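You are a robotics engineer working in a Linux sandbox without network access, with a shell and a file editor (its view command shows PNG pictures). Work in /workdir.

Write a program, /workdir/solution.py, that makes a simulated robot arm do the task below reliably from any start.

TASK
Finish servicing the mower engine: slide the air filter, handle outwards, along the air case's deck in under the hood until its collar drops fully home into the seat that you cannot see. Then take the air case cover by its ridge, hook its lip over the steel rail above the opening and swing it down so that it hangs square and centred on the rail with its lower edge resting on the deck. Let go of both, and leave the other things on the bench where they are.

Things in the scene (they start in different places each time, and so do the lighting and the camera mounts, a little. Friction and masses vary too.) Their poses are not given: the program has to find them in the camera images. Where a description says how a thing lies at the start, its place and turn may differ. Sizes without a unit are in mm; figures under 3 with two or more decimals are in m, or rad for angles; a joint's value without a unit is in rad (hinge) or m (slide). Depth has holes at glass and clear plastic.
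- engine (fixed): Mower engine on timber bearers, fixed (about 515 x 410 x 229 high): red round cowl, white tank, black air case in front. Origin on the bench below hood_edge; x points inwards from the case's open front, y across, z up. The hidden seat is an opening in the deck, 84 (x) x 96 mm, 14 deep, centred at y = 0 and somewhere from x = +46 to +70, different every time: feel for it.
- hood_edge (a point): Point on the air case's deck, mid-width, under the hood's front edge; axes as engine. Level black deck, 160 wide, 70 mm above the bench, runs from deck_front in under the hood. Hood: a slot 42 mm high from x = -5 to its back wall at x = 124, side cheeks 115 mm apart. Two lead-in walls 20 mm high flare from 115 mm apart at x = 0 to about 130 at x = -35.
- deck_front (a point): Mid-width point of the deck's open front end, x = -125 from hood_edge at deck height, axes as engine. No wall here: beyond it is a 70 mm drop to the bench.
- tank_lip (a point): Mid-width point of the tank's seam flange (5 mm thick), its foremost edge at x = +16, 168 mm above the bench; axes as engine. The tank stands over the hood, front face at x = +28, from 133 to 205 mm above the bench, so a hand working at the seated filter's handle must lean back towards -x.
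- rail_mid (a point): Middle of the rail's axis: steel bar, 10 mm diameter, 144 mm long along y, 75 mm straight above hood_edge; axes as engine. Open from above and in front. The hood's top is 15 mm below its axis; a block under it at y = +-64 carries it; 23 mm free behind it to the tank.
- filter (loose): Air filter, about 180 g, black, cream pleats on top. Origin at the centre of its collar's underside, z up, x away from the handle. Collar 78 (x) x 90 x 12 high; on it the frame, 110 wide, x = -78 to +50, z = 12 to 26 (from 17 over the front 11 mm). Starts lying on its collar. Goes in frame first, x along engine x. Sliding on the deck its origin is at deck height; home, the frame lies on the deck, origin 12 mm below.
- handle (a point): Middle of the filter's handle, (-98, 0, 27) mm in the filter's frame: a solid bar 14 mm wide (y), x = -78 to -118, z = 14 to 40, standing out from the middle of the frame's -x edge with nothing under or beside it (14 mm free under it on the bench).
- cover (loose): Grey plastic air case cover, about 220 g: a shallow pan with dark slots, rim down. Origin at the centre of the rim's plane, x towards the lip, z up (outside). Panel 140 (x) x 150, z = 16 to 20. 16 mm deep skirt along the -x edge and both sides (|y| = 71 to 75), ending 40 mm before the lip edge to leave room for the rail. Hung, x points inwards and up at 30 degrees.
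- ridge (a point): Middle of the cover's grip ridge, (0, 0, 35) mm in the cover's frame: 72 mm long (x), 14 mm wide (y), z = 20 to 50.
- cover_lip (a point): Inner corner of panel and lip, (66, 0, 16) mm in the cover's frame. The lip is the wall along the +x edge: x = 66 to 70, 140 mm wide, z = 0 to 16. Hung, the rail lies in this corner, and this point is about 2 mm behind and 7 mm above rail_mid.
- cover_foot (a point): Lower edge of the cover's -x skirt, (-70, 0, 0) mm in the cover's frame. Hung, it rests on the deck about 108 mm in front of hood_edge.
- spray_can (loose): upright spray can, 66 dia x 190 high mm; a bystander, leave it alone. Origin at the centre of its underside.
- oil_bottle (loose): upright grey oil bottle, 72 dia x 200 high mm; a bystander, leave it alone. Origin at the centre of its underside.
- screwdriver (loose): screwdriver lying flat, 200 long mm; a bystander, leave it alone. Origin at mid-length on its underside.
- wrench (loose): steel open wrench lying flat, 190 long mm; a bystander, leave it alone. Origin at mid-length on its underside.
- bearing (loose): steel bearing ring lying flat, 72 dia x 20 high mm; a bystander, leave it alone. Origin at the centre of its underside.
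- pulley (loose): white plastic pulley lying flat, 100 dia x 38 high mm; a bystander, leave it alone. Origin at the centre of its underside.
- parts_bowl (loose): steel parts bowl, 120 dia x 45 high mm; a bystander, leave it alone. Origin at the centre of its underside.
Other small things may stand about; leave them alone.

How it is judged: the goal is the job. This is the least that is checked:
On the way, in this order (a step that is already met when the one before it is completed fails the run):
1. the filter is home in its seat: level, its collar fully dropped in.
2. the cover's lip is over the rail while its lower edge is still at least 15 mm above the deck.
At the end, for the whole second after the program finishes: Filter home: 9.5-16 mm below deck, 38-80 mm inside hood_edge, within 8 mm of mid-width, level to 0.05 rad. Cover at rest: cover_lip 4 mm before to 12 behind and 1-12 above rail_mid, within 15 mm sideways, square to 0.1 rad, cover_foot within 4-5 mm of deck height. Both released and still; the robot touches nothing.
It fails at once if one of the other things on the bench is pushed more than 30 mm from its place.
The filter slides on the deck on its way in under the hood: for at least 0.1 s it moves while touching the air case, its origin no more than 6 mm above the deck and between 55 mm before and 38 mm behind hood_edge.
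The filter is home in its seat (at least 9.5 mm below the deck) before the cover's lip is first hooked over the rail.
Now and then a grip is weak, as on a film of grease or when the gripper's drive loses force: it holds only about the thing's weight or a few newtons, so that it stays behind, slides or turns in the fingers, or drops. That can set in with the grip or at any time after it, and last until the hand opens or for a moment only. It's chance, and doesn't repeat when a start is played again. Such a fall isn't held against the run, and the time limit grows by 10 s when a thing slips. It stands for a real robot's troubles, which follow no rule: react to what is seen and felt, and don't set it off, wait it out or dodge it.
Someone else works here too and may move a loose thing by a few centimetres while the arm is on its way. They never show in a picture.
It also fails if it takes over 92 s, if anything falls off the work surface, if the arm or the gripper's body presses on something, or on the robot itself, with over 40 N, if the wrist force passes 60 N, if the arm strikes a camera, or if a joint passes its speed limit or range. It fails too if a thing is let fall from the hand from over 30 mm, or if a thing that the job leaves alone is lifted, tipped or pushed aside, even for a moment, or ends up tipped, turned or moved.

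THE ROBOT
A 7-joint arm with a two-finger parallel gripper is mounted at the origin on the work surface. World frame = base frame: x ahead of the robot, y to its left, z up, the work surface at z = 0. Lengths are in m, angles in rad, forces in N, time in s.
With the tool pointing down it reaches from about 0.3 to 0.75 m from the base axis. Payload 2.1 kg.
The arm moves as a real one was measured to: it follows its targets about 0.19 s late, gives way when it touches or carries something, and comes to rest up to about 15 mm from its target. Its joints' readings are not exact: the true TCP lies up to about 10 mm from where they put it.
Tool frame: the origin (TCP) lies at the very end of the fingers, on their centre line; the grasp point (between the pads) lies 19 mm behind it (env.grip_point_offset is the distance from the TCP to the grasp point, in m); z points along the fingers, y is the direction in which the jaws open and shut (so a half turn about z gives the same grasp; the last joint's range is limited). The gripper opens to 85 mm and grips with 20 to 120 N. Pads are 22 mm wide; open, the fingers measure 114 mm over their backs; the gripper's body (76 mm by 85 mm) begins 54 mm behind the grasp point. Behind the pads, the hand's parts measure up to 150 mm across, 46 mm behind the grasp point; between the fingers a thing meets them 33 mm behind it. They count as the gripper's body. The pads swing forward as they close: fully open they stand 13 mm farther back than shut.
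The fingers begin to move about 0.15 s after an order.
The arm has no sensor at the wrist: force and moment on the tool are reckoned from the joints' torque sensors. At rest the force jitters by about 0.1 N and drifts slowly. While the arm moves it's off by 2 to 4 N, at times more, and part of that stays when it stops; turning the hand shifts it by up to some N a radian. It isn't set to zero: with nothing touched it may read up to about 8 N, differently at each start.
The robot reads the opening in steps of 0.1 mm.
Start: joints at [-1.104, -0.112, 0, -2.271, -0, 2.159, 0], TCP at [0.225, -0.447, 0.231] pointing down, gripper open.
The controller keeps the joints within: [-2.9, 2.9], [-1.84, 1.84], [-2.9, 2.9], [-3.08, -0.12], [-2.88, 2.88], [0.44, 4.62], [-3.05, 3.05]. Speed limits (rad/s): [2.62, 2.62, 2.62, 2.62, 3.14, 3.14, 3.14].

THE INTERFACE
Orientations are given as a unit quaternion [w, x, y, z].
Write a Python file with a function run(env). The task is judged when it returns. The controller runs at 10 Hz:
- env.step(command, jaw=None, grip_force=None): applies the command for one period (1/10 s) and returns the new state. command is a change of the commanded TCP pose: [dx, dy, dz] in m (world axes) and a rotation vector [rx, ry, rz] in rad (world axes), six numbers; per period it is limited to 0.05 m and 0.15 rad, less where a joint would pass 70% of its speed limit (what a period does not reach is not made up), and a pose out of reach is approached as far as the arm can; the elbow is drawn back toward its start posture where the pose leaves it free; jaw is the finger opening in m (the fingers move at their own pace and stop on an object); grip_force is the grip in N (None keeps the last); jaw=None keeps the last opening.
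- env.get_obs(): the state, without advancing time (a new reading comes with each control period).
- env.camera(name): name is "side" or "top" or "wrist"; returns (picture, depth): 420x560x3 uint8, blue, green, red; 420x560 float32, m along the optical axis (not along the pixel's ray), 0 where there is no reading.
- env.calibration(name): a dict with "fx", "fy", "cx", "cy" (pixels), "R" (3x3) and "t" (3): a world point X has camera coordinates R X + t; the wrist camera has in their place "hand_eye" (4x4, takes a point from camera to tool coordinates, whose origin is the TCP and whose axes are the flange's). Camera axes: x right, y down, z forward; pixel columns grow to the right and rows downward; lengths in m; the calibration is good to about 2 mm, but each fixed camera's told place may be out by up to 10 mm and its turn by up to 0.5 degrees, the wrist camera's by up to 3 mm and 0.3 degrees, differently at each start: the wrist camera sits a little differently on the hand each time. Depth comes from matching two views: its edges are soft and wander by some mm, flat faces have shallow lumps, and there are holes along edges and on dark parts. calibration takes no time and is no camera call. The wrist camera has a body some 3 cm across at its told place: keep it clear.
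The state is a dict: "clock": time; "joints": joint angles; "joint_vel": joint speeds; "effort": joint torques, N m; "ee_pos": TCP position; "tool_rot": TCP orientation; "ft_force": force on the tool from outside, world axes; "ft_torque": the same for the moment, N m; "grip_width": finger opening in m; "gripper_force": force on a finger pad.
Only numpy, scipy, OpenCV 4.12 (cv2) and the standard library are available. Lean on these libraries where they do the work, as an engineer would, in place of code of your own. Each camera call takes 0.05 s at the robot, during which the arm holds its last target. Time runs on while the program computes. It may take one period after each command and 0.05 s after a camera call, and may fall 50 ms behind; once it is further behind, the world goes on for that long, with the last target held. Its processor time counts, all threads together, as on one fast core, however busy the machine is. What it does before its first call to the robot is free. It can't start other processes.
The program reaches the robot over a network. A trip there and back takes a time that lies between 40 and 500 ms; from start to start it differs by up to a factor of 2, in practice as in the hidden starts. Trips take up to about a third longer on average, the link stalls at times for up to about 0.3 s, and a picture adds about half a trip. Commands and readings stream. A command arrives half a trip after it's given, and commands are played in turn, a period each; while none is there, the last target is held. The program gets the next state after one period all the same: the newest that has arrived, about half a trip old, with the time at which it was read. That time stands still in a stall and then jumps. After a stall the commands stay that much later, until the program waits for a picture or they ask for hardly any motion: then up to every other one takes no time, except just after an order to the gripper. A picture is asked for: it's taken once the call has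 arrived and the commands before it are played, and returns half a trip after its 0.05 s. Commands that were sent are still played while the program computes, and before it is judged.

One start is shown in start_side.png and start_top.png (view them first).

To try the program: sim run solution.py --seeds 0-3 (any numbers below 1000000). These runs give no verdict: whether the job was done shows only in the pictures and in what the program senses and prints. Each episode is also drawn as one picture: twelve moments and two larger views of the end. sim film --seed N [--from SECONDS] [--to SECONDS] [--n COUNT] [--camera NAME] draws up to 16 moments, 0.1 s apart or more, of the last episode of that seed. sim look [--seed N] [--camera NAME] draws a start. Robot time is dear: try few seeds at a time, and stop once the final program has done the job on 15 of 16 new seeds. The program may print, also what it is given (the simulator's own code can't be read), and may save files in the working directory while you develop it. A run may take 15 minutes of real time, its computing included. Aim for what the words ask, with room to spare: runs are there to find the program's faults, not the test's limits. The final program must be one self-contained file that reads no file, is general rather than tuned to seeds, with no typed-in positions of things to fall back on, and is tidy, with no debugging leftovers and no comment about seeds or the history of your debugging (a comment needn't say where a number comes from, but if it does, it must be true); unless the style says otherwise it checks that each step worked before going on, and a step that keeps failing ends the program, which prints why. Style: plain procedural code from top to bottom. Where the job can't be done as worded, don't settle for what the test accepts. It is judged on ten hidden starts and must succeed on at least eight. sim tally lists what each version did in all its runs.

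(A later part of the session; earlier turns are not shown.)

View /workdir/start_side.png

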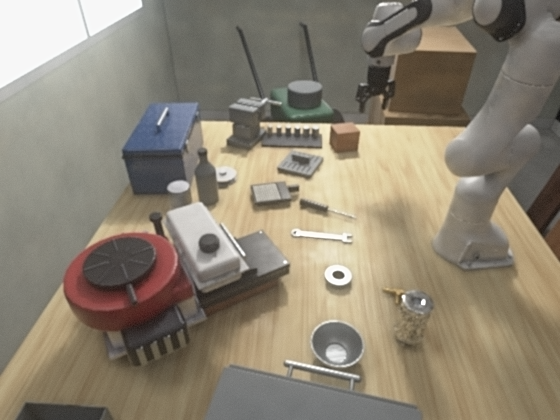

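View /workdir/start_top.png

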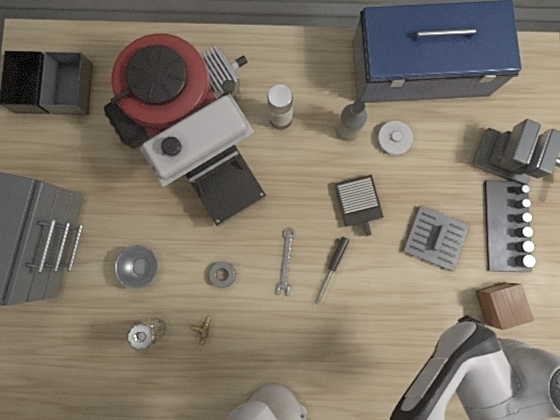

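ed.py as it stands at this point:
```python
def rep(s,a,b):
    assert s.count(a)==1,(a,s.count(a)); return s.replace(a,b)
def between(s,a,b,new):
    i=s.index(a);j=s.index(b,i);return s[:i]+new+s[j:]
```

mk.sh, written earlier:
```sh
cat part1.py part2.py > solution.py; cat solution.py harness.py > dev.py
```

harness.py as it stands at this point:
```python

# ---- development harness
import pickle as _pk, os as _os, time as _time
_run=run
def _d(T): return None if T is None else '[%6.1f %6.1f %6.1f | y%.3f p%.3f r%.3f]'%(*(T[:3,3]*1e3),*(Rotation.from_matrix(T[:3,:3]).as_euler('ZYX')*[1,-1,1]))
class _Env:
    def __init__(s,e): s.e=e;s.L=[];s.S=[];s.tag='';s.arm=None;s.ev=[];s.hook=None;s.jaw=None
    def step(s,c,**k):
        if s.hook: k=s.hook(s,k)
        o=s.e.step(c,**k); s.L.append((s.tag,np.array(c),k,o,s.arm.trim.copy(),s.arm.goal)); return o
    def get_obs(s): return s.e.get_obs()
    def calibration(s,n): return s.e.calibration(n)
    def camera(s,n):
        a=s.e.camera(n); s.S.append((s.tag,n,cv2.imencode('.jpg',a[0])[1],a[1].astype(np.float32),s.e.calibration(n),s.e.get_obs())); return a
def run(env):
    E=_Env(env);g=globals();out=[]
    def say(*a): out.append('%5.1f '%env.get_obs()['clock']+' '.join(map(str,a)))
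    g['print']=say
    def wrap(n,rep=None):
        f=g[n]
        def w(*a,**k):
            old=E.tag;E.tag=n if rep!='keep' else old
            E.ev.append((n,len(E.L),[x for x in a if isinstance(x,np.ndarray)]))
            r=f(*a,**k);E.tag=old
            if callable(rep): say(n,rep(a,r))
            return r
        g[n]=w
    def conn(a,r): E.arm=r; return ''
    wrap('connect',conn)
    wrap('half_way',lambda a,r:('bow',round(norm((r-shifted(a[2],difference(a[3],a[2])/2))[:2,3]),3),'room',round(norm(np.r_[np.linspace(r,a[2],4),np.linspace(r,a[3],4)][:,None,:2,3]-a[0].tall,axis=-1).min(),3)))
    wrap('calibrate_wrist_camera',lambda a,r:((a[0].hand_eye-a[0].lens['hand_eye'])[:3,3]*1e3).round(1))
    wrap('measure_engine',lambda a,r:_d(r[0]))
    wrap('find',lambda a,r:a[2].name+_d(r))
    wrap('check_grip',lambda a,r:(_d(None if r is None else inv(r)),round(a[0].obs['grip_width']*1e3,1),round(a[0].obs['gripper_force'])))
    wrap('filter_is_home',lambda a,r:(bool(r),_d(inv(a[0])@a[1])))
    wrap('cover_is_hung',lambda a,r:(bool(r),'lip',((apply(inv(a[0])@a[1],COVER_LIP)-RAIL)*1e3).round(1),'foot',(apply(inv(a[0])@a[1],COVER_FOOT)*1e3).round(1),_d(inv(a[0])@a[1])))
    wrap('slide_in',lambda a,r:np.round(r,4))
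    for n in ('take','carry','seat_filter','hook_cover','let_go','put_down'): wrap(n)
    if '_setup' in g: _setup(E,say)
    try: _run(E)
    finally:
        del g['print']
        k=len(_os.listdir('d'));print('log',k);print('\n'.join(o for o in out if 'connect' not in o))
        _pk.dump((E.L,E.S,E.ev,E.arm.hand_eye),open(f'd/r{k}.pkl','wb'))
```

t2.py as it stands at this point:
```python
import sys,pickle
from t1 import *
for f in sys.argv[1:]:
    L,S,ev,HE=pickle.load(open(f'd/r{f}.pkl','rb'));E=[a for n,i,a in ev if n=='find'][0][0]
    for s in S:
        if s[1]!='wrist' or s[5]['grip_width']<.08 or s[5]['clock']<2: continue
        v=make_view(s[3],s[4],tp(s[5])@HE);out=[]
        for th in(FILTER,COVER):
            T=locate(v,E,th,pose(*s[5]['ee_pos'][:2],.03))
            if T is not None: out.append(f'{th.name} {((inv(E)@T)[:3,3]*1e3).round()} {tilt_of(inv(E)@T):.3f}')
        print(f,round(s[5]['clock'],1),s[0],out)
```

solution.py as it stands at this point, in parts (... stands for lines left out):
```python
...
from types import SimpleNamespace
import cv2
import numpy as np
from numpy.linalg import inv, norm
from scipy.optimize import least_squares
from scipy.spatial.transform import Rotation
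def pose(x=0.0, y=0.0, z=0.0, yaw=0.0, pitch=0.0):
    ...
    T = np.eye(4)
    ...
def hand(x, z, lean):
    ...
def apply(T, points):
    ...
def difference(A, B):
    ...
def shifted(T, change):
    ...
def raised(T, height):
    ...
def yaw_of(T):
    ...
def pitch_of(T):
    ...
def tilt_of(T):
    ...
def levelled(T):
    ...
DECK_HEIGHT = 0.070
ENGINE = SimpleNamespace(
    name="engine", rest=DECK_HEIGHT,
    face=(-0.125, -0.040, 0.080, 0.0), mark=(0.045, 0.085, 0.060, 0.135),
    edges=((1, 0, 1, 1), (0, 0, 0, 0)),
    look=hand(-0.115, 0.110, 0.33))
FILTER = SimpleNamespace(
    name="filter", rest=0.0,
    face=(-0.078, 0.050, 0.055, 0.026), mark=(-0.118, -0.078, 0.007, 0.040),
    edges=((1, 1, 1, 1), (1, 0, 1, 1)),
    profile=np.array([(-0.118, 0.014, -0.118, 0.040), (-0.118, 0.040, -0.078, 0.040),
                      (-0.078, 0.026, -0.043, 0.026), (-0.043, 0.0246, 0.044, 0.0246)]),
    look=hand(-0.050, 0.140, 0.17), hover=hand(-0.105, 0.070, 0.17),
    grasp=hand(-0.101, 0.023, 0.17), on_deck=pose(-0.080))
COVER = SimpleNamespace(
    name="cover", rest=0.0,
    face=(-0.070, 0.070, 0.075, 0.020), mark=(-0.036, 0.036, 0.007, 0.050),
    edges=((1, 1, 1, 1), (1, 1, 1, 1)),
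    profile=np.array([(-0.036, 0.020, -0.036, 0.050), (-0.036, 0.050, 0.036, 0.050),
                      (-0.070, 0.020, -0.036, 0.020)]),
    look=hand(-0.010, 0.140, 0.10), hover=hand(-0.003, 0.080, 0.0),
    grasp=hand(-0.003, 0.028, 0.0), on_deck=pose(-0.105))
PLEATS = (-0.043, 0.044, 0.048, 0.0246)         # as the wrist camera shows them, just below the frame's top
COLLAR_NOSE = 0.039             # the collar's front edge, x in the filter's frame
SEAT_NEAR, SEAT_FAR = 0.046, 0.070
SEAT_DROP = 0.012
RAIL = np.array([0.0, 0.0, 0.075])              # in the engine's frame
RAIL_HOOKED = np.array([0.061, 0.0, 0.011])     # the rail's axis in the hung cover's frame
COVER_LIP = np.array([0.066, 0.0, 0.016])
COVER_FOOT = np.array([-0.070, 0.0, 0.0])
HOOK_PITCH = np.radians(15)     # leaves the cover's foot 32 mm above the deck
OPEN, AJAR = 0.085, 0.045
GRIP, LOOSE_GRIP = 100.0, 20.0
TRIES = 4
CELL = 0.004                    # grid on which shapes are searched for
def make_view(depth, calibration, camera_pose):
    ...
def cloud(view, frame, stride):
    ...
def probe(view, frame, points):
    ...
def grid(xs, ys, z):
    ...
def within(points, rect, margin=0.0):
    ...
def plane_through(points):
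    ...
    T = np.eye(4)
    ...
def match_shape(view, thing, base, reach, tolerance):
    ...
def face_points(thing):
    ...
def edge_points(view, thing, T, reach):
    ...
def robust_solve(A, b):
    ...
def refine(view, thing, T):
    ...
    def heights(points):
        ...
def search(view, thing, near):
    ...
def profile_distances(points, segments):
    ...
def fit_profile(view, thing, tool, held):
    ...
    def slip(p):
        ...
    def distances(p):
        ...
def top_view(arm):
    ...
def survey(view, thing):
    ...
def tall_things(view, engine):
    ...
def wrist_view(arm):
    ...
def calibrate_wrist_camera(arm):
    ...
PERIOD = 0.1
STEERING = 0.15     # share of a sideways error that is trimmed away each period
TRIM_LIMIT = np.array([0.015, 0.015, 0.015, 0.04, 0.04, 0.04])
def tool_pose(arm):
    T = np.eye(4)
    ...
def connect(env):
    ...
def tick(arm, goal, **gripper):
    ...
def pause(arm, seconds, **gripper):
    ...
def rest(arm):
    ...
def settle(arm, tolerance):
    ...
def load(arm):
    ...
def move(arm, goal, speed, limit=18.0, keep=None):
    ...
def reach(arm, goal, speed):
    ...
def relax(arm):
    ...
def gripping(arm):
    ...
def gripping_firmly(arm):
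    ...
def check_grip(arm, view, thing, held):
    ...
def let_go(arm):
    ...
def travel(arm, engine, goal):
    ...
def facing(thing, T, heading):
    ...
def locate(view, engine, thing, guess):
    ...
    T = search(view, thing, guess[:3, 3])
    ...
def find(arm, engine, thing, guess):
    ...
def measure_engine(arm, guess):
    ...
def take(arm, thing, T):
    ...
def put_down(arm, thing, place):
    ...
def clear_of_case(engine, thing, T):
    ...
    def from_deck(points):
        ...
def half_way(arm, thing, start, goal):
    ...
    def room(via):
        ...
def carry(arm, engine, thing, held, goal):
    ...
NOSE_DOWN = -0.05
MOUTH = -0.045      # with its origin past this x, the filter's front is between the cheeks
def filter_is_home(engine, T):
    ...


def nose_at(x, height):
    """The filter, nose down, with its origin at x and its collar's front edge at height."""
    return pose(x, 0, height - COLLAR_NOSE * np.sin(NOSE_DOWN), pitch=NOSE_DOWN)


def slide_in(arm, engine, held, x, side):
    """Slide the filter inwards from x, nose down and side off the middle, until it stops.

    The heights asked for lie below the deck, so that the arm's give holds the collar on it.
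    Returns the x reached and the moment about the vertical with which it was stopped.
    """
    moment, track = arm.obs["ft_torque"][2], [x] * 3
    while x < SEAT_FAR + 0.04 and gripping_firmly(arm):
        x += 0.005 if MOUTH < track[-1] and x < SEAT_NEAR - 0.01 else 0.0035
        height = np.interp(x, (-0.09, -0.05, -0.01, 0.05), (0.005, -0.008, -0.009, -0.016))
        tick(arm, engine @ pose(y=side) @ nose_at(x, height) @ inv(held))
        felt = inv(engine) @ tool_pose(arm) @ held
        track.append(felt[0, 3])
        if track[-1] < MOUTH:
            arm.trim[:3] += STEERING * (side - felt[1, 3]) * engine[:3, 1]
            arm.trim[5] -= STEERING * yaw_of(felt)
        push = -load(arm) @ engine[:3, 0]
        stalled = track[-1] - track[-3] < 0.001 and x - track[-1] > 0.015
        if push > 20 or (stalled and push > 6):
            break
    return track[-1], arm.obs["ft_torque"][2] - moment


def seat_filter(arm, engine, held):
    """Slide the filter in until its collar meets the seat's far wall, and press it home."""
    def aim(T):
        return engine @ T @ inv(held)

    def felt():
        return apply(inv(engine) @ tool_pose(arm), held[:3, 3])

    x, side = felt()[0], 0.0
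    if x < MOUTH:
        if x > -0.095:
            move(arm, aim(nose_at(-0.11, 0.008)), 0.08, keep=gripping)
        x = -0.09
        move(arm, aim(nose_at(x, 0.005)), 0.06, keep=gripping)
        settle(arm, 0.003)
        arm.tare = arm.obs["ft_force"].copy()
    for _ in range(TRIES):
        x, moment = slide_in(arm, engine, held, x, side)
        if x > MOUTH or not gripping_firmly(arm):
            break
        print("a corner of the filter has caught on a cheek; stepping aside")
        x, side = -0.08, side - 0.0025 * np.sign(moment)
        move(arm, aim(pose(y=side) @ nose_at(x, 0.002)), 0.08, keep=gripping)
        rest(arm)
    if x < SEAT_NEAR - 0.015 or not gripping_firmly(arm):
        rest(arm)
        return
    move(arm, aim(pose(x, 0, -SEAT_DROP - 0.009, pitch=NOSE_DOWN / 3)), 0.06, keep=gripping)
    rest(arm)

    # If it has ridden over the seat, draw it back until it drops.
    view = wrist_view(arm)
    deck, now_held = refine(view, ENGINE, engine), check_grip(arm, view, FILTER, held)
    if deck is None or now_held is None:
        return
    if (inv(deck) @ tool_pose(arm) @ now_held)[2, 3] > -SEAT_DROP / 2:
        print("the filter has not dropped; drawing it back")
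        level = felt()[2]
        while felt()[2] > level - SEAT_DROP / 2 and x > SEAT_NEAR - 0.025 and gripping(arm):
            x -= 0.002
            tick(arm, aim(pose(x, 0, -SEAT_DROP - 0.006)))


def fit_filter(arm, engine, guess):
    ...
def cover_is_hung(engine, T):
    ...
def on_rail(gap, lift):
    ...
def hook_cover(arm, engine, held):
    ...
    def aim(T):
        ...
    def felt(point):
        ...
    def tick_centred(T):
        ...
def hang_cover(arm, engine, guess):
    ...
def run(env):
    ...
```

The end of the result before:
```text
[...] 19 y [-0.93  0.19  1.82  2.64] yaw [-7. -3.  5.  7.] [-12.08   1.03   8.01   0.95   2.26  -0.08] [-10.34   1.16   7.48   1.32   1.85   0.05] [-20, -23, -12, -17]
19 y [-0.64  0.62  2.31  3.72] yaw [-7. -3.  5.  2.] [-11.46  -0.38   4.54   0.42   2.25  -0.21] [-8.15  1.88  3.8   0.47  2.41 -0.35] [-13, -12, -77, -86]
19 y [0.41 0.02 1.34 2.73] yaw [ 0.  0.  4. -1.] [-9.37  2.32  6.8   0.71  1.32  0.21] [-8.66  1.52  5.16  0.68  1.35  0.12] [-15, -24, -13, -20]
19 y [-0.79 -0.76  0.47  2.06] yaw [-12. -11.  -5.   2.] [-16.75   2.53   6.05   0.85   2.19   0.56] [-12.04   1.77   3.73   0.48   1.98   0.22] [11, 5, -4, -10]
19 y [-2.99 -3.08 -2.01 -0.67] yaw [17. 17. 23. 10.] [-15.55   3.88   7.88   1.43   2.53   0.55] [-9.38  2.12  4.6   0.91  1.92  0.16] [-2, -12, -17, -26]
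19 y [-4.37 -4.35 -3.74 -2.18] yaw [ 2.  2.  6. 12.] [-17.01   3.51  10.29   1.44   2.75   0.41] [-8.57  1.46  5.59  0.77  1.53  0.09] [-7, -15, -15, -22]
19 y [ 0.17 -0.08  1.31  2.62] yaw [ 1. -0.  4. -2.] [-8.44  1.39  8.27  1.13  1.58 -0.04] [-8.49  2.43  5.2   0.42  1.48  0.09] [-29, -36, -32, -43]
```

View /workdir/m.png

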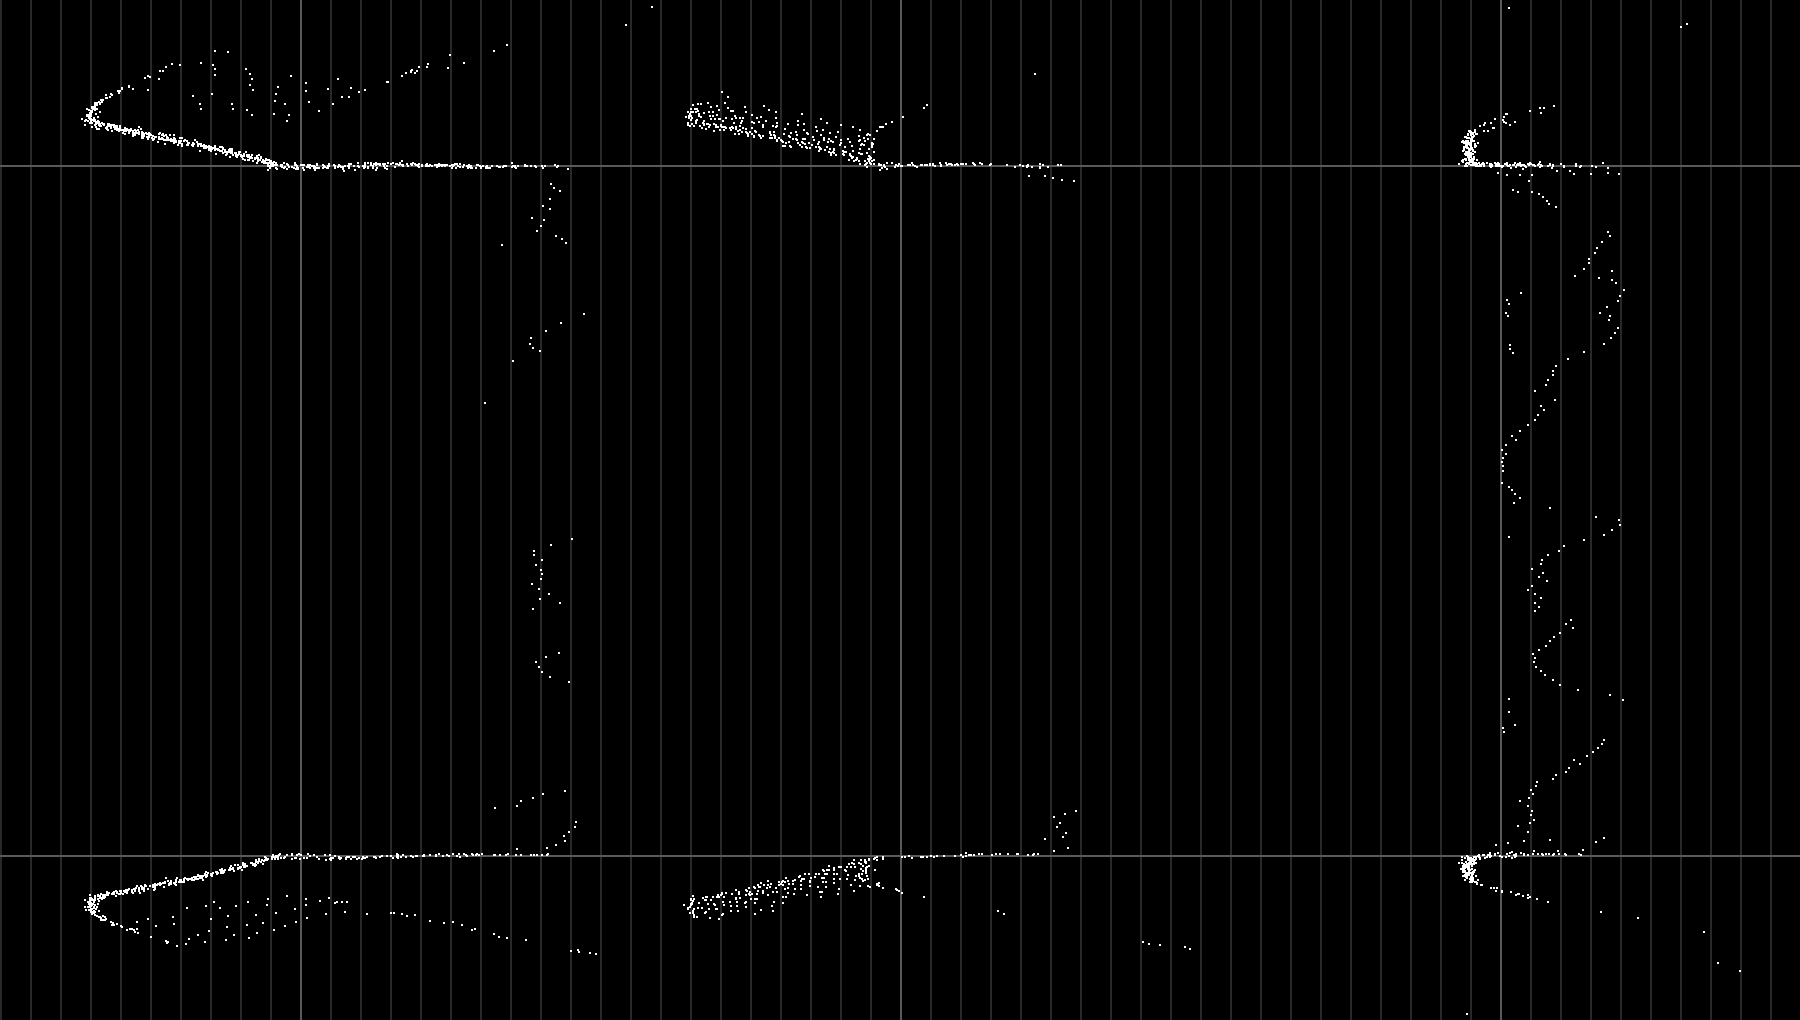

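```bash
cd /workdir; python3 - <<'E'
from ed import *
s=open('part2.py').read()
s=rep(s,"    Returns the x reached and the moment about the vertical with which it was stopped.\n","")
s=rep(s,"""moment, track = arm.obs["ft_torque"][2], [x] * 3""","track = [x] * 3")
s=rep(s,"""    return track[-1], arm.obs["ft_torque"][2] - moment\n""","")
s=rep(s,"""        x, moment = slide_in(arm, engine, held, x, side)
""","""        slide_in(arm, engine, held, x, side)
        x, y, _ = felt()
""")
s=rep(s,"""        x, side = -0.08, side - 0.0025 * np.sign(moment)
        move(arm, aim(pose(y=side) @ nose_at(x, 0.002)), 0.08, keep=gripping)
""","""        x, side = -0.09, y + 0.0025 * np.sign(y - side)     # on the way the lead-in wall pushed it
        move(arm, aim(pose(y=side) @ nose_at(x, 0.005)), 0.08, keep=gripping)
""")
s=rep(s,"# on the way the lead-in wall pushed it","# further the way the lead-in wall pushed it")
open('part2.py','w').write(s)
s=open('harness.py').read()
s=rep(s,"wrap('slide_in',lambda a,r:np.round(r,4))","wrap('slide_in',lambda a,r:_d(inv(a[1])@tool_pose(a[0])@a[2]))")
open('harness.py','w').write(s)
E
sh mk.sh; for p in "12 -.006" "13 -.0035"; do set -- $p; (cat solution.py; echo BIAS=$2; cat bias.py harness.py) > devb.py; sim run devb.py --seeds $1 | grep -v "check_grip ('"; done; sim run dev.py --seeds 14-19 | grep -v "check_grip ('\|calibrate"
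```

```text
seed 12: ran (31.17 s, 0.81 s of it while the program computed)
  peaks (forces smoothed over 0.04 s; joint_speed as a share of its limit): {'wrist_N': 13.95, 'joint_speed': 0.27}
  printed:
    log 20
      0.1 calibrate_wrist_camera [1.6 0.7 0. ]
      5.0 measure_engine [ 661.6  138.3   77.0 | y0.529 p0.003 r-0.017]
      7.5 find filter[ 609.7 -347.8    6.2 | y0.506 p-0.014 r-0.021]
     12.1 half_way ('bow', np.float64(0.0), 'room', np.float64(0.149))
     19.5 slide_in [ -55.6    2.7   -1.8 | y0.004 p-0.052 r-0.000]
     19.5 a corner of the filter has caught on a cheek; stepping aside
     25.1 slide_in [  57.4    5.9  -11.5 | y0.002 p-0.059 r0.003]
     29.9 measure_engine [ 661.6  138.1   77.0 | y0.531 p0.004 r-0.016]
     29.9 filter_is_home (True, '[  56.9   -2.6  -11.6 | y-0.006 p0.001 r0.001]')
     29.9 done: the filter is home and the cover hangs on its rail
seed 12 drawn, picture: /workdir/pics/film_21_12.png
1 run
seed 13: ran (44.76 s, 0.85 s of it while the program computed)
  peaks (forces smoothed over 0.04 s; joint_speed as a share of its limit): {'wrist_N': 16.94, 'joint_speed': 0.27}; upsets: ['filter was moved 32 mm at 3.0 s']
  printed:
    log 21
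      0.1 calibrate_wrist_camera [0.3 2.3 0. ]
      4.7 measure_engine [ 676.8  197.6   75.9 | y0.563 p0.002 r-0.013]
      6.4 find filter[ 605.8  -84.8    5.5 | y0.569 p-0.008 r-0.013]
     11.3 no good grip on the filter
     14.9 find filter[ 605.6  -84.4    4.7 | y0.572 p-0.008 r-0.018]
     19.5 half_way ('bow', np.float64(0.0), 'room', np.float64(0.15))
     26.6 slide_in [ -54.9    0.7   -0.8 | y-0.004 p-0.054 r0.002]
     26.6 a corner of the filter has caught on a cheek; stepping aside
     30.1 slide_in [ -54.0    4.3   -0.8 | y0.008 p-0.062 r-0.006]
     30.1 a corner of the filter has caught on a cheek; stepping aside
     33.0 slide_in [ -54.8    6.1   -2.0 | y0.001 p-0.053 r-0.005]
     33.0 a corner of the filter has caught on a cheek; stepping aside
     38.9 slide_in [  50.3    6.1  -13.3 | y0.014 p-0.049 r0.009]
     43.4 measure_engine [ 676.9  197.5   75.8 | y0.562 p0.002 r-0.012]
     43.4 filter_is_home (True, '[  49.9    2.3  -11.9 | y0.018 p-0.005 r-0.000]')
     43.4 done: the filter is home and the cover hangs on its rail
seed 13 drawn, picture: /workdir/pics/film_22_13.png
1 run
seed 14: ran (55.78 s, 0.85 s of it while the program computed)
  peaks (forces smoothed over 0.04 s; joint_speed as a share of its limit): {'wrist_N': 12.73, 'joint_speed': 0.35}
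  printed:
    log 25
      5.1 measure_engine [ 662.6  154.3   74.7 | y0.791 p-0.005 r-0.018]
      7.3 find filter[ 576.9 -258.3    5.2 | y0.204 p-0.004 r-0.021]
     12.1 no good grip on the filter
     15.6 find filter[ 577.7 -257.7    4.8 | y0.201 p-0.002 r-0.021]
     20.3 half_way ('bow', np.float64(0.0), 'room', np.float64(0.122))
     30.2 slide_in [  65.1   -1.4  -12.3 | y-0.002 p-0.047 r-0.004]
     34.6 measure_engine [ 662.6  153.9   74.2 | y0.789 p-0.004 r-0.019]
     34.6 filter_is_home (True, '[  64.2   -2.8  -12.1 | y0.004 p-0.006 r0.000]')
     36.3 find cover[ 522.7  -62.2    5.0 | y0.384 p-0.001 r-0.021]
     41.0 half_way ('bow', np.float64(0.0), 'room', np.float64(0.155))
     54.4 cover_is_hung (True, 'lip', array([1.2, 3. , 6.9]), 'foot', array([-108.5,    2.6,   -0. ]), '[ -47.9    2.8   35.0 | y0.004 p0.525 r-0.003]')
     54.4 done: the filter is home and the cover hangs on its rail
seed 15: ran (50.02 s, 0.8 s of it while the program computed)
  peaks (forces smoothed over 0.04 s; joint_speed as a share of its limit): {'wrist_N': 13.27, 'joint_speed': 0.31}
  printed:
    log 24
      4.7 measure_engine [ 693.9  112.1   78.0 | y0.480 p0.009 r-0.017]
      6.5 find filter[ 657.7 -203.2    7.8 | y-0.076 p0.012 r-0.017]
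     11.8 half_way ('bow', np.float64(0.04), 'room', np.float64(0.086))
     21.4 slide_in [  62.1    1.5  -11.2 | y0.000 p-0.067 r0.011]
     25.8 measure_engine [ 693.7  111.8   77.6 | y0.481 p0.007 r-0.016]
     25.8 filter_is_home (True, '[  62.1   -0.4  -11.7 | y-0.007 p-0.000 r0.000]')
     28.8 find cover[ 515.0 -427.9    7.3 | y0.011 p0.001 r-0.022]
     33.6 half_way ('bow', np.float64(0.0), 'room', np.float64(0.161))
     48.6 cover_is_hung (True, 'lip', array([1.6, 1.4, 6.9]), 'foot', array([-108.2,    0.4,   -0. ]), '[ -47.6    0.9   35.0 | y0.008 p0.524 r-0.006]')
     48.6 done: the filter is home and the cover hangs on its rail
seed 16: ran (52.03 s, 0.78 s of it while the program computed)
  peaks (forces smoothed over 0.04 s; joint_speed as a share of its limit): {'wrist_N': 12.31, 'joint_speed': 0.39}; upsets: ['filter was moved 20 mm at 6.4 s']
  printed:
    log 23
      4.8 measure_engine [ 651.4  202.2   76.6 | y0.597 p0.008 r-0.013]
      8.2 find filter[ 545.1 -469.7    5.7 | y-0.228 p0.001 r-0.016]
     12.8 half_way ('bow', np.float64(0.0), 'room', np.float64(0.163))
     23.9 slide_in [  63.7    1.1  -12.5 | y0.001 p-0.053 r0.006]
     28.4 measure_engine [ 651.6  201.8   76.2 | y0.597 p0.006 r-0.014]
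     28.4 filter_is_home (True, '[  63.6    1.2  -11.8 | y0.002 p-0.001 r0.002]')
     30.6 find cover[ 611.7 -106.5    6.0 | y-0.095 p0.013 r-0.015]
     35.3 half_way ('bow', np.float64(0.0), 'room', np.float64(0.132))
     50.7 cover_is_hung (True, 'lip', array([1.6, 3.8, 6.9]), 'foot', array([-108. ,    3.3,   -0.2]), '[ -47.4    3.6   35.0 | y0.004 p0.526 r-0.003]')
     50.7 done: the filter is home and the cover hangs on its rail
seed 17: ran (50.8 s, 0.95 s of it while the program computed)
  peaks (forces smoothed over 0.04 s; joint_speed as a share of its limit): {'wrist_N': 13.46, 'joint_speed': 0.4}
  printed:
    log 22
      4.8 measure_engine [ 633.2  145.1   77.4 | y0.602 p0.003 r-0.010]
      7.8 find filter[ 434.1 -401.9    6.1 | y0.112 p-0.006 r-0.014]
     12.3 half_way ('bow', np.float64(0.0), 'room', np.float64(0.188))
     22.4 slide_in [  54.5   -0.6  -12.5 | y0.000 p-0.046 r-0.002]
     26.7 measure_engine [ 633.0  144.8   77.0 | y0.604 p0.003 r-0.013]
     26.7 filter_is_home (True, '[  53.7   -2.2  -12.5 | y-0.007 p-0.009 r-0.000]')
     29.0 find cover[ 585.7  -76.3    7.7 | y-0.260 p0.014 r-0.010]
     34.7 half_way ('bow', np.float64(0.04), 'room', np.float64(0.121))
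     49.4 cover_is_hung (True, 'lip', array([1.4, 5.3, 6.7]), 'foot', array([-1.084e+02,  5.000e+00, -1.000e-01]), '[ -47.8    5.1   34.9 | y0.003 p0.523 r-0.003]')
     49.4 done: the filter is home and the cover hangs on its rail
seed 18: ran (51.27 s, 0.92 s of it while the program computed)
  peaks (forces smoothed over 0.04 s; joint_speed as a share of its limit): {'wrist_N': 12.64, 'joint_speed': 0.36}; upsets: ['filter was moved 35 mm at 6.7 s']
  printed:
    log 26
      5.3 measure_engine [ 679.6  187.7   77.5 | y0.491 p0.006 r-0.014]
      8.0 find filter[ 582.4 -333.0    7.0 | y-0.209 p0.006 r-0.017]
     12.4 half_way ('bow', np.float64(0.0), 'room', np.float64(0.178))
     23.1 slide_in [  72.4    1.1  -10.6 | y0.002 p-0.064 r0.008]
     27.5 measure_engine [ 679.6  188.4   77.8 | y0.492 p0.007 r-0.014]
     27.5 filter_is_home (True, '[  71.9    0.2  -12.0 | y0.004 p-0.001 r0.001]')
     29.5 find cover[ 637.9 -148.7    7.4 | y0.130 p0.003 r-0.020]
     34.7 half_way ('bow', np.float64(0.02), 'room', np.float64(0.134))
     49.9 cover_is_hung (True, 'lip', array([1.7, 0.8, 6.9]), 'foot', array([-107.9,    0.4,   -0. ]), '[ -47.4    0.6   35.0 | y0.003 p0.525 r0.000]')
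     49.9 done: the filter is home and the cover hangs on its rail
seed 19: ran (51.96 s, 0.97 s of it while the program computed)
  peaks (forces smoothed over 0.04 s; joint_speed as a share of its limit): {'wrist_N': 15.28, 'joint_speed': 0.32}
  printed:
    log 27
      5.1 measure_engine [ 582.8  283.6   74.3 | y0.482 p0.007 r-0.010]
      8.4 find filter[ 461.4 -438.2    3.2 | y-0.199 p-0.003 r-0.017]
     13.2 half_way ('bow', np.float64(0.0), 'room', np.float64(0.21))
     24.5 slide_in [  56.2    1.2  -11.9 | y0.003 p-0.049 r0.001]
     28.8 measure_engine [ 582.9  284.0   74.2 | y0.482 p0.008 r-0.007]
     28.8 filter_is_home (True, '[  56.7    1.0  -11.8 | y0.001 p-0.003 r-0.001]')
     31.2 find cover[ 483.3 -224.4    3.3 | y-0.261 p0.007 r-0.014]
     35.8 half_way ('bow', np.float64(0.0), 'room', np.float64(0.224))
     50.6 cover_is_hung (True, 'lip', array([ 1.9, -2.8,  7.3]), 'foot', array([-107.7,   -3.2,    0.3]), '[ -47.2   -3.0   35.4 | y0.003 p0.525 r-0.002]')
     50.6 done: the filter is home and the cover hangs on its rail
seed 14 drawn, picture: /workdir/pics/film_28_14.png
seed 15 drawn, picture: /workdir/pics/film_28_15.png
seed 16 drawn, picture: /workdir/pics/film_28_16.png
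seed 17 drawn, picture: /workdir/pics/film_28_17.png
seed 18 drawn, picture: /workdir/pics/film_28_18.png
seed 19 drawn, picture: /workdir/pics/film_28_19.png
6 run
```

```bash
cd /workdir; python3 lg.py 21 10.5 11.8 | cut -c1-12,135-200;python3 lg.py 25 11.3 12.6 | cut -c1-12,135-200; python3 lg.py 21 seat_filter 2 | awk '$2>25.2 && $2<36' | cut -c1-175; for k in 22 23 24 25 26 27; do python3 lg.py $k seat_filter 1 | awk -F'meas' '{split($2,a,/[][ ]+/); if (a[2]>-60 && a[2]<-54.5) print $2}' | head -1; done
```

```text
take 10.5 [ 0 0 {'jaw': 0.0}
take 10.6 [  {'jaw': 0.0}
take 10.7 [  {'jaw': 0.0}
take 10.8 [  {'jaw': 0.0}
take 10.9 [ 3 101 {'jaw': 0.0}
take 11.0 [ 3 100 {'jaw': 0.0}
take 11.1 [ 11.9 81 {'jaw': 0.0}
let_go 11.4 
let_go 11.5 
let_go 11.6 
let_go 11.6 45}
let_go 11.8 45}
take 11.3 [ 0 0 {'jaw': 0.0}
take 11.4 [ 0 0 {'jaw': 0.0}
take 11.5 [ 0 0 {'jaw': 0.0}
take 11.6 [ 0 0 {'jaw': 0.0}
take 11.7 [ 0 0 {'jaw': 0.0}
take 11.8 [ 3 100 {'jaw': 0.0}
take 11.9 [ 4] 11.3 100 {'jaw': 0.0}
let_go 12.2 
let_go 12.3 
let_go 12.4 
let_go 12.5 5}
slid 25.3 [-76.   -3.5   2.4] -0.050 | meas [-88.5  -4.1   7.8] p-0.045 y0.000 r-0.003 F [ 1.2  2.1 -1.4] My 0.45 Mz -0.33 trim [ 5.6 -2.2  4.7] 11.3 100
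slid 25.5 [-69.   -3.5   0.1] -0.050 | meas [-84.   -3.5   7.3] p-0.043 y0.000 r-0.003 F [1.  1.8 0.1] My 0.66 Mz -0.28 trim [ 5.6 -2.1  4.7] 11.3 100
slid 25.7 [-62.   -3.5  -2.2] -0.050 | meas [-76.8  -2.7   5.1] p-0.043 y0.000 r-0.003 F [ 1.6  1.1 -0.4] My 0.60 Mz -0.15 trim [ 5.6 -2.2  4.7] 11.3 100
slid 25.9 [-55.   -3.5  -4.4] -0.050 | meas [-69.7  -2.6   2.6] p-0.043 y0.000 r-0.002 F [ 2.2  2.  -0.1] My 0.60 Mz -0.30 trim [ 5.6 -2.4  4.7] 11.3 100
slid 26.1 [-48.   -3.5  -6.1] -0.050 | meas [-61.9  -2.9   1. ] p-0.041 y0.000 r-0.002 F [ 0.5  2.1 -0.4] My 0.40 Mz -0.29 trim [ 5.6 -2.7  4.7] 11.3 100
slid 26.3 [-41.   -3.5  -6.3] -0.050 | meas [-55.   -3.4   0.5] p-0.039 y-0.000 r-0.002 F [-3.3  2.6  2.5] My 1.58 Mz -0.24 trim [ 5.6 -2.8  4.7] 11.3 100
slid 26.5 [-34.   -3.5  -6.5] -0.050 | meas [-55.   -3.1  -1. ] p-0.050 y-0.002 r0.001 F [-5.2  3.4  5.4] My 1.86 Mz -0.28 trim [ 5.6 -2.9  4.7] 11.3 101
seat 26.7 [-32.2  -3.4  -6.2] -0.050 | meas [-54.8  -2.6  -1.2] p-0.059 y-0.005 r0.003 F [-9.9  3.8  5.9] My 2.53 Mz -0.32 trim [ 5.6 -3.   4.7] 11.3 101
seat 26.9 [-43.4  -2.8  -3.6] -0.050 | meas [-54.6  -2.2  -1.6] p-0.069 y-0.008 r0.006 F [-13.2   5.    7.4] My 3.23 Mz -0.43 trim [ 5.6 -3.   4.7] 11.3 101
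seat 27.1 [-60.3  -1.9   0.2] -0.050 | meas [-54.6  -2.1  -1.6] p-0.073 y-0.010 r0.007 F [-11.8   5.6   7.6] My 3.01 Mz -0.44 trim [ 5.6 -3.   4.7] 11.3 101
seat 27.3 [-77.1  -1.    4. ] -0.050 | meas [-55.1  -2.8  -1.8] p-0.074 y-0.011 r0.007 F [-7.4  4.9  6.6] My 1.90 Mz -0.22 trim [ 5.6 -3.   4.7] 11.3 101
seat 27.5 [-88.3  -0.4   6.6] -0.050 | meas [-55.7  -3.9   1. ] p-0.068 y-0.012 r0.004 F [3.1 3.5 1.5] My -0.01 Mz -0.11 trim [ 5.6 -3.   4.7] 11.3 100
seat 27.7 [-90.   -0.3   6.9] -0.050 | meas [-63.2  -5.    1.1] p-0.065 y-0.014 r-0.001 F [3.7 1.7 2.3] My 0.16 Mz -0.10 trim [ 5.6 -3.   4.7] 11.3 100
seat 27.9 [-90.   -0.3   6.9] -0.050 | meas [-75.9  -6.7   2.1] p-0.070 y-0.018 r-0.003 F [ 3.1  1.8 -0.7] My 0.17 Mz -0.29 trim [ 5.6 -3.   4.7] 11.3 100
seat 28.1 [-90.   -0.3   6.9] -0.050 | meas [-82.9  -6.3   2.5] p-0.073 y-0.019 r-0.003 F [3.4 1.7 0.9] My 0.53 Mz -0.29 trim [ 5.6 -3.   4.7] 11.3 100
seat 28.3 [-90.   -0.3   6.9] -0.050 | meas [-83.6  -6.1   2.4] p-0.073 y-0.019 r-0.004 F [2.5 1.4 1.4] My 0.55 Mz -0.21 trim [ 5.6 -3.   4.7] 11.3 100
slid 28.5 [-83.   -0.3   4.7] -0.050 | meas [-83.7  -6.2   2.4] p-0.073 y-0.019 r-0.004 F [2.1 1.9 1.3] My 0.54 Mz -0.22 trim [ 5.6 -2.2  4.7] 11.3 100
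slid 28.7 [-76.   -0.3   2.4] -0.050 | meas [-83.7  -6.2   2.4] p-0.073 y-0.018 r-0.004 F [1.9 1.4 1.7] My 0.67 Mz -0.27 trim [ 5.6 -0.4  4.7] 11.3 100
slid 28.9 [-69.   -0.3   0.1] -0.050 | meas [-82.7  -4.5   2.7] p-0.072 y-0.015 r-0.004 F [1.  0.3 0.3] My 0.61 Mz -0.12 trim [5.6 1.3 4.7] 11.3 100
slid 29.1 [-62.   -0.3  -2.2] -0.050 | meas [-80.1   0.2   2.7] p-0.070 y-0.007 r-0.005 F [ 1.6 -1.3 -0.4] My 0.49 Mz 0.15 trim [5.6 2.2 4.7] 11.3 100
slid 29.3 [-55.   -0.3  -4.4] -0.050 | meas [-74.2   3.    2.2] p-0.067 y0.001 r-0.005 F [ 0.6  0.8 -2.1] My 0.08 Mz -0.13 trim [5.6 1.8 4.7] 11.3 100
slid 29.5 [-48.   -0.3  -6.1] -0.050 | meas [-66.8   4.1   1.6] p-0.064 y0.006 r-0.006 F [1.  1.2 0.2] My 0.26 Mz -0.19 trim [5.6 0.7 4.7] 11.3 100
slid 29.7 [-41.   -0.3  -6.3] -0.050 | meas [-59.1   3.8   1. ] p-0.061 y0.009 r-0.006 F [-0.1  0.4  1.6] My 0.38 Mz -0.16 trim [ 5.6 -0.7  4.7] 11.3 100
slid 29.9 [-34.   -0.3  -6.5] -0.050 | meas [-54.3   1.3  -0.5] p-0.059 y0.008 r-0.006 F [-5.3  1.4  5.1] My 1.69 Mz 0.28 trim [ 5.6 -1.8  4.7] 11.3 101
slid 30.1 [-27.   -0.3  -6.6] -0.050 | meas [-54.    0.8  -0.8] p-0.062 y0.008 r-0.006 F [-9.   2.   5.8] My 2.42 Mz 0.31 trim [ 5.6 -2.2  4.7] 11.3 101
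seat 30.3 [-32.5  -0.   -5.4] -0.050 | meas [-53.7   0.   -1.2] p-0.069 y0.009 r-0.003 F [-12.6   1.7   7. ] My 3.18 Mz 0.49 trim [ 5.6 -2.4  4.7] 11.3 101
seat 30.5 [-38.3  -1.6  -0.2] -0.058 | meas [-53.5  -0.7  -1.6] p-0.078 y0.012 r-0.002 F [-13.8   2.2   7.8] My 3.50 Mz 0.60 trim [0. 0. 0.] 11.3 101
seat 30.7 [-53.5  -0.4  -1.4] -0.074 | meas [-53.5  -0.8  -1.5] p-0.078 y0.013 r-0.002 F [-11.8   2.3   7.4] My 2.85 Mz 0.59 trim [0. 0. 0.] 11.3 101
seat 30.9 [-53.5  -0.4  -1.4] -0.074 | meas [-53.7  -0.7  -1.6] p-0.079 y0.017 r-0.002 F [-6.3  2.6  6.2] My 1.54 Mz 0.48 trim [0. 0. 0.] 11.3 101
seat 31.1 [-53.5  -0.4  -1.4] -0.074 | meas [-54.   -0.5  -1.3] p-0.078 y0.019 r-0.003 F [-3.2  2.5  5.5] My 0.83 Mz 0.46 trim [0. 0. 0.] 11.3 101
slid 31.3 [-86.5   3.3   5.8] -0.050 | meas [-54.   -0.4  -1.1] p-0.078 y0.019 r-0.003 F [-2.9  2.2  5.3] My 0.77 Mz 0.45 trim [0. 0. 0.] 11.3 101
slid 31.5 [-79.5   3.3   3.5] -0.050 | meas [-55.2  -0.2  -0.3] p-0.072 y0.016 r-0.003 F [4.6 2.6 3.1] My -0.67 Mz -0.23 trim [-0.   1.1  0. ] 11.3 100
slid 31.7 [-72.5   3.3   1.3] -0.050 | meas [-71.4   0.1   0.3] p-0.061 y-0.001 r-0.004 F [3.7 0.1 3.5] My 0.10 Mz -0.06 trim [-0.   2.1  0. ] 11.3 100
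slid 31.9 [-65.5   3.3  -1. ] -0.050 | meas [-74.3   0.9   0.6] p-0.060 y-0.002 r-0.005 F [4.2 0.3 2.5] My 0.15 Mz -0.06 trim [-0.  3.  0.] 11.3 100
slid 32.1 [-58.5   3.3  -3.3] -0.050 | meas [-74.1   1.2   0.7] p-0.060 y-0.002 r-0.005 F [ 3.3 -0.7  2.6] My 0.32 Mz -0.08 trim [-0.   3.7  0. ] 11.3 100
slid 32.3 [-51.5   3.3  -5.6] -0.050 | meas [-71.3   3.    0.3] p-0.058 y0.002 r-0.005 F [ 2.3 -0.2  3.4] My 0.38 Mz -0.06 trim [-0.   4.2  0. ] 11.3 100
slid 32.5 [-44.5   3.3  -6.2] -0.050 | meas [-64.7   4.6  -0.2] p-0.055 y0.005 r-0.005 F [1.  0.7 3.8] My 0.32 Mz -0.14 trim [0.  4.1 0. ] 11.3 100
slid 32.7 [-37.5   3.3  -6.4] -0.050 | meas [-57.4   4.   -0.6] p-0.052 y0.003 r-0.006 F [-0.3  1.1  5. ] My 0.54 Mz -0.29 trim [0.  3.7 0. ] 11.3 100
slid 32.9 [-30.5   3.3  -6.5] -0.050 | meas [-55.    2.8  -2.2] p-0.052 y0.001 r-0.005 F [-7.7  0.1  8. ] My 2.12 Mz -0.03 trim [0.  3.6 0. ] 11.3 101
seat 33.1 [-28.5   3.2  -6.3] -0.050 | meas [-54.7   2.4  -2. ] p-0.056 y0.001 r-0.004 F [-9.6  0.1  8.5] My 2.80 Mz 0.02 trim [0.  3.7 0. ] 11.3 101
seat 33.3 [-38.5   2.7  -4.1] -0.050 | meas [-54.6   1.9  -2.4] p-0.063 y0.000 r-0.000 F [-12.    0.6   9.3] My 3.18 Mz 0.16 trim [0.  3.7 0. ] 11.3 101
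seat 33.5 [-54.2   1.9  -0.8] -0.050 | meas [-54.7   1.8  -2.4] p-0.064 y0.000 r-0.000 F [-10.7   1.1   8.6] My 2.73 Mz 0.24 trim [0.  3.7 0. ] 11.3 101
seat 33.7 [-71.1   1.    2.9] -0.050 | meas [-55.    1.7  -2.2] p-0.064 y-0.000 r-0.000 F [-3.   2.1  6. ] My 0.76 Mz 0.13 trim [0.  3.7 0. ] 11.3 101
seat 33.9 [-84.5   0.4   5.8] -0.050 | meas [-56.7   2.    0.1] p-0.057 y-0.001 r-0.003 F [4.7 1.3 4. ] My -0.07 Mz -0.23 trim [0.  3.7 0. ] 11.3 100
seat 34.1 [-90.    0.1   6.9] -0.050 | meas [-67.1   1.4   0.2] p-0.058 y-0.008 r-0.004 F [4.5 1.4 0.9] My -0.40 Mz -0.18 trim [0.  3.7 0. ] 11.3 100
seat 34.3 [-90.    0.1   6.9] -0.050 | meas [-79.9   0.5   1.1] p-0.063 y-0.016 r-0.003 F [3.4 2.4 1. ] My 0.04 Mz -0.37 trim [0.  3.7 0. ] 11.3 100
seat 34.5 [-90.    0.1   6.9] -0.050 | meas [-85.5   0.8   1.3] p-0.065 y-0.018 r-0.003 F [1.5 2.  0.4] My 0.06 Mz -0.33 trim [0.  3.7 0. ] 11.3 100
seat 34.7 [-90.    0.1   6.9] -0.050 | meas [-86.4   1.1   1.3] p-0.065 y-0.018 r-0.003 F [2.  2.  0.8] My 0.06 Mz -0.35 trim [0.  3.7 0. ] 11.3 100
slid 34.9 [-83.    0.1   4.7] -0.050 | meas [-86.4   1.1   1.3] p-0.065 y-0.018 r-0.003 F [2.1 2.1 0.8] My 0.05 Mz -0.35 trim [0.  3.6 0. ] 11.3 100
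slid 35.1 [-76.    0.1   2.4] -0.050 | meas [-86.4   1.1   1.3] p-0.065 y-0.018 r-0.003 F [1.7 2.3 0.7] My 0.18 Mz -0.36 trim [0.  3.3 0. ] 11.3 100
slid 35.3 [-69.    0.1   0.1] -0.050 | meas [-86.2   1.1   1.4] p-0.065 y-0.017 r-0.003 F [1.2 2.  0.7] My 0.30 Mz -0.34 trim [0. 3. 0.] 11.3 100
slid 35.5 [-62.    0.1  -2.2] -0.050 | meas [-83.1   0.8   1.2] p-0.063 y-0.013 r-0.004 F [1.2 2.7 2.4] My 0.48 Mz -0.39 trim [0.  2.7 0. ] 11.3 100
slid 35.7 [-55.    0.1  -4.4] -0.050 | meas [-76.1   0.6   0.6] p-0.061 y-0.008 r-0.005 F [0.5 2.2 2.4] My 0.32 Mz -0.36 trim [0.  2.5 0. ] 11.3 100
slid 35.9 [-48.    0.1  -6.1] -0.050 | meas [-68.5   0.4   0. ] p-0.057 y-0.004 r-0.006 F [0.1 0.7 3.3] My 0.31 Mz -0.11 trim [-0.   2.3  0. ] 11.3 100
 [-58.5  -0.9   0.4] p-0.047 y-0.001 r-0.003 F [-1.8 -1.6 -1.5] My -0.08 Mz -0.13 trim [ 7.5 -5.   3.5] 11.0 101
 [-58.2  -0.4   0.5] p-0.042 y-0.000 r-0.002 F [2.3 0.8 1.5] My -0.15 Mz 0.25 trim [ 6.5 -3.2  4.4] 11.3 100
 [-56.4  -0.5   0.8] p-0.041 y-0.000 r-0.002 F [-3.8 -0.4  2.3] My -0.49 Mz 0.26 trim [ 4.6 -3.1  4.6] 11.2 101
 [-59.7  -0.6   0.4] p-0.048 y-0.000 r-0.001 F [-0.9 -0.4 -0.2] My 0.38 Mz 0.09 trim [ 5.8 -7.5  3.4] 11.0 100
 [-57.2  -0.3   1. ] p-0.043 y-0.000 r-0.000 F [-3.8 -2.7 -1.6] My 0.19 Mz 0.75 trim [ 4.6 -2.2  4.6] 11.2 101
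 [-57.4  -0.2   0.8] p-0.047 y-0.000 r-0.001 F [-5.7 -1.8  2.6] My 0.32 Mz 0.30 trim [7.7 0.9 3.2] 11.5 99
```

```bash
cd /workdir; python3 - <<'E'
from ed import *
import pickle
for f,a,b in((21,10.8,11.7),(25,11.7,12.6)):
    L=pickle.load(open(f'd/r{f}.pkl','rb'))[0];print([(round(l[3]['grip_width']*1e3,1),round(l[3]['gripper_force'])) for l in L if a<l[3]['clock']<b])
s=open('part2.py').read()
s=rep(s,"        if track[-1] < MOUTH:\n            arm.trim[:3] += STEERING * (side - felt[1, 3]) * engine[:3, 1]","        if track[-1] < MOUTH and side == 0:\n            arm.trim[:3] -= STEERING * felt[1, 3] * engine[:3, 1]")
s=rep(s,"nose_at(x, 0.005)), 0.08, keep=gripping)","nose_at(x, 0.005)), 0.08, limit=35.0, keep=gripping)")
open('part2.py','w').write(s)
E
sh mk.sh; for p in "13 -.0035" "20 .0045"; do set -- $p; (cat solution.py; echo BIAS=$2; cat bias.py harness.py) > devb.py; sim run devb.py --seeds $1 | grep -v "check_grip ('"; done; sed -n '/^def run/,$p' solution.py; wc -l solution.py
```

```text
[(18.0, 0), (11.3, 101), (11.3, 100), (11.9, 81), (13.5, 20), (13.5, 20), (13.5, 20), (13.5, 20)]
[(11.3, 100), (11.3, 100), (13.9, 4), (13.9, 4), (13.9, 4), (13.9, 4)]
seed 13: ran (29.76 s, 0.99 s of it while the program computed)
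  peaks (forces smoothed over 0.04 s; joint_speed as a share of its limit): {'wrist_N': 13.83, 'joint_speed': 0.28}; upsets: ['filter was moved 32 mm at 3.2 s']
  printed:
    log 28
      0.1 calibrate_wrist_camera [0.3 2.3 0. ]
      4.9 measure_engine [ 676.9  197.7   75.9 | y0.563 p0.003 r-0.012]
      6.6 find filter[ 605.7  -84.8    5.6 | y0.570 p-0.006 r-0.016]
     11.6 half_way ('bow', np.float64(0.0), 'room', np.float64(0.15))
     18.1 slide_in [ -55.1    0.3   -0.9 | y-0.001 p-0.046 r-0.000]
     18.1 a corner of the filter has caught on a cheek; stepping aside
     23.7 slide_in [  50.7    3.7  -12.5 | y0.001 p-0.051 r0.006]
     28.4 measure_engine [ 676.8  197.6   75.8 | y0.565 p0.001 r-0.013]
     28.4 filter_is_home (True, '[  50.7   -0.7  -11.8 | y0.001 p-0.003 r0.002]')
     28.4 done: the filter is home and the cover hangs on its rail
seed 13 drawn, picture: /workdir/pics/film_29_13.png
1 run
seed 20: ran (29.27 s, 0.98 s of it while the program computed)
  peaks (forces smoothed over 0.04 s; joint_speed as a share of its limit): {'wrist_N': 14.12, 'joint_speed': 0.25}; upsets: ['filter was moved 26 mm at 6.5 s']
  printed:
    log 29
      0.1 calibrate_wrist_camera [0.6 1.  0. ]
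      5.1 measure_engine [ 624.1  151.3   75.6 | y0.661 p0.003 r-0.017]
      8.3 find filter[ 465.6 -450.4    5.5 | y-0.189 p0.001 r-0.020]
     12.9 half_way ('bow', np.float64(0.0), 'room', np.float64(0.187))
     23.4 slide_in [  59.7   -0.7  -11.0 | y0.001 p-0.049 r-0.002]
     27.9 measure_engine [ 624.2  152.0   75.8 | y0.662 p0.004 r-0.017]
     27.9 filter_is_home (True, '[  58.4    2.8  -11.9 | y0.002 p-0.002 r0.003]')
     27.9 done: the filter is home and the cover hangs on its rail
seed 20 drawn, picture: /workdir/pics/film_30_20.png
1 run
def run(env):
    arm = connect(env)
    try:
        calibrate_wrist_camera(arm)
        view = top_view(arm)
        engine, air_filter, cover = (survey(view, thing) for thing in (ENGINE, FILTER, COVER))
        arm.tall = tall_things(view, engine)
        engine, _ = measure_engine(arm, engine)
        engine = fit_filter(arm, engine, air_filter)
        hang_cover(arm, engine, facing(COVER, cover, np.eye(4)))     # it is laid out lip away from the robot
        print("done: the filter is home and the cover hangs on its rail")
    except RuntimeError as reason:
        print("giving up:", reason)
840 solution.py
```

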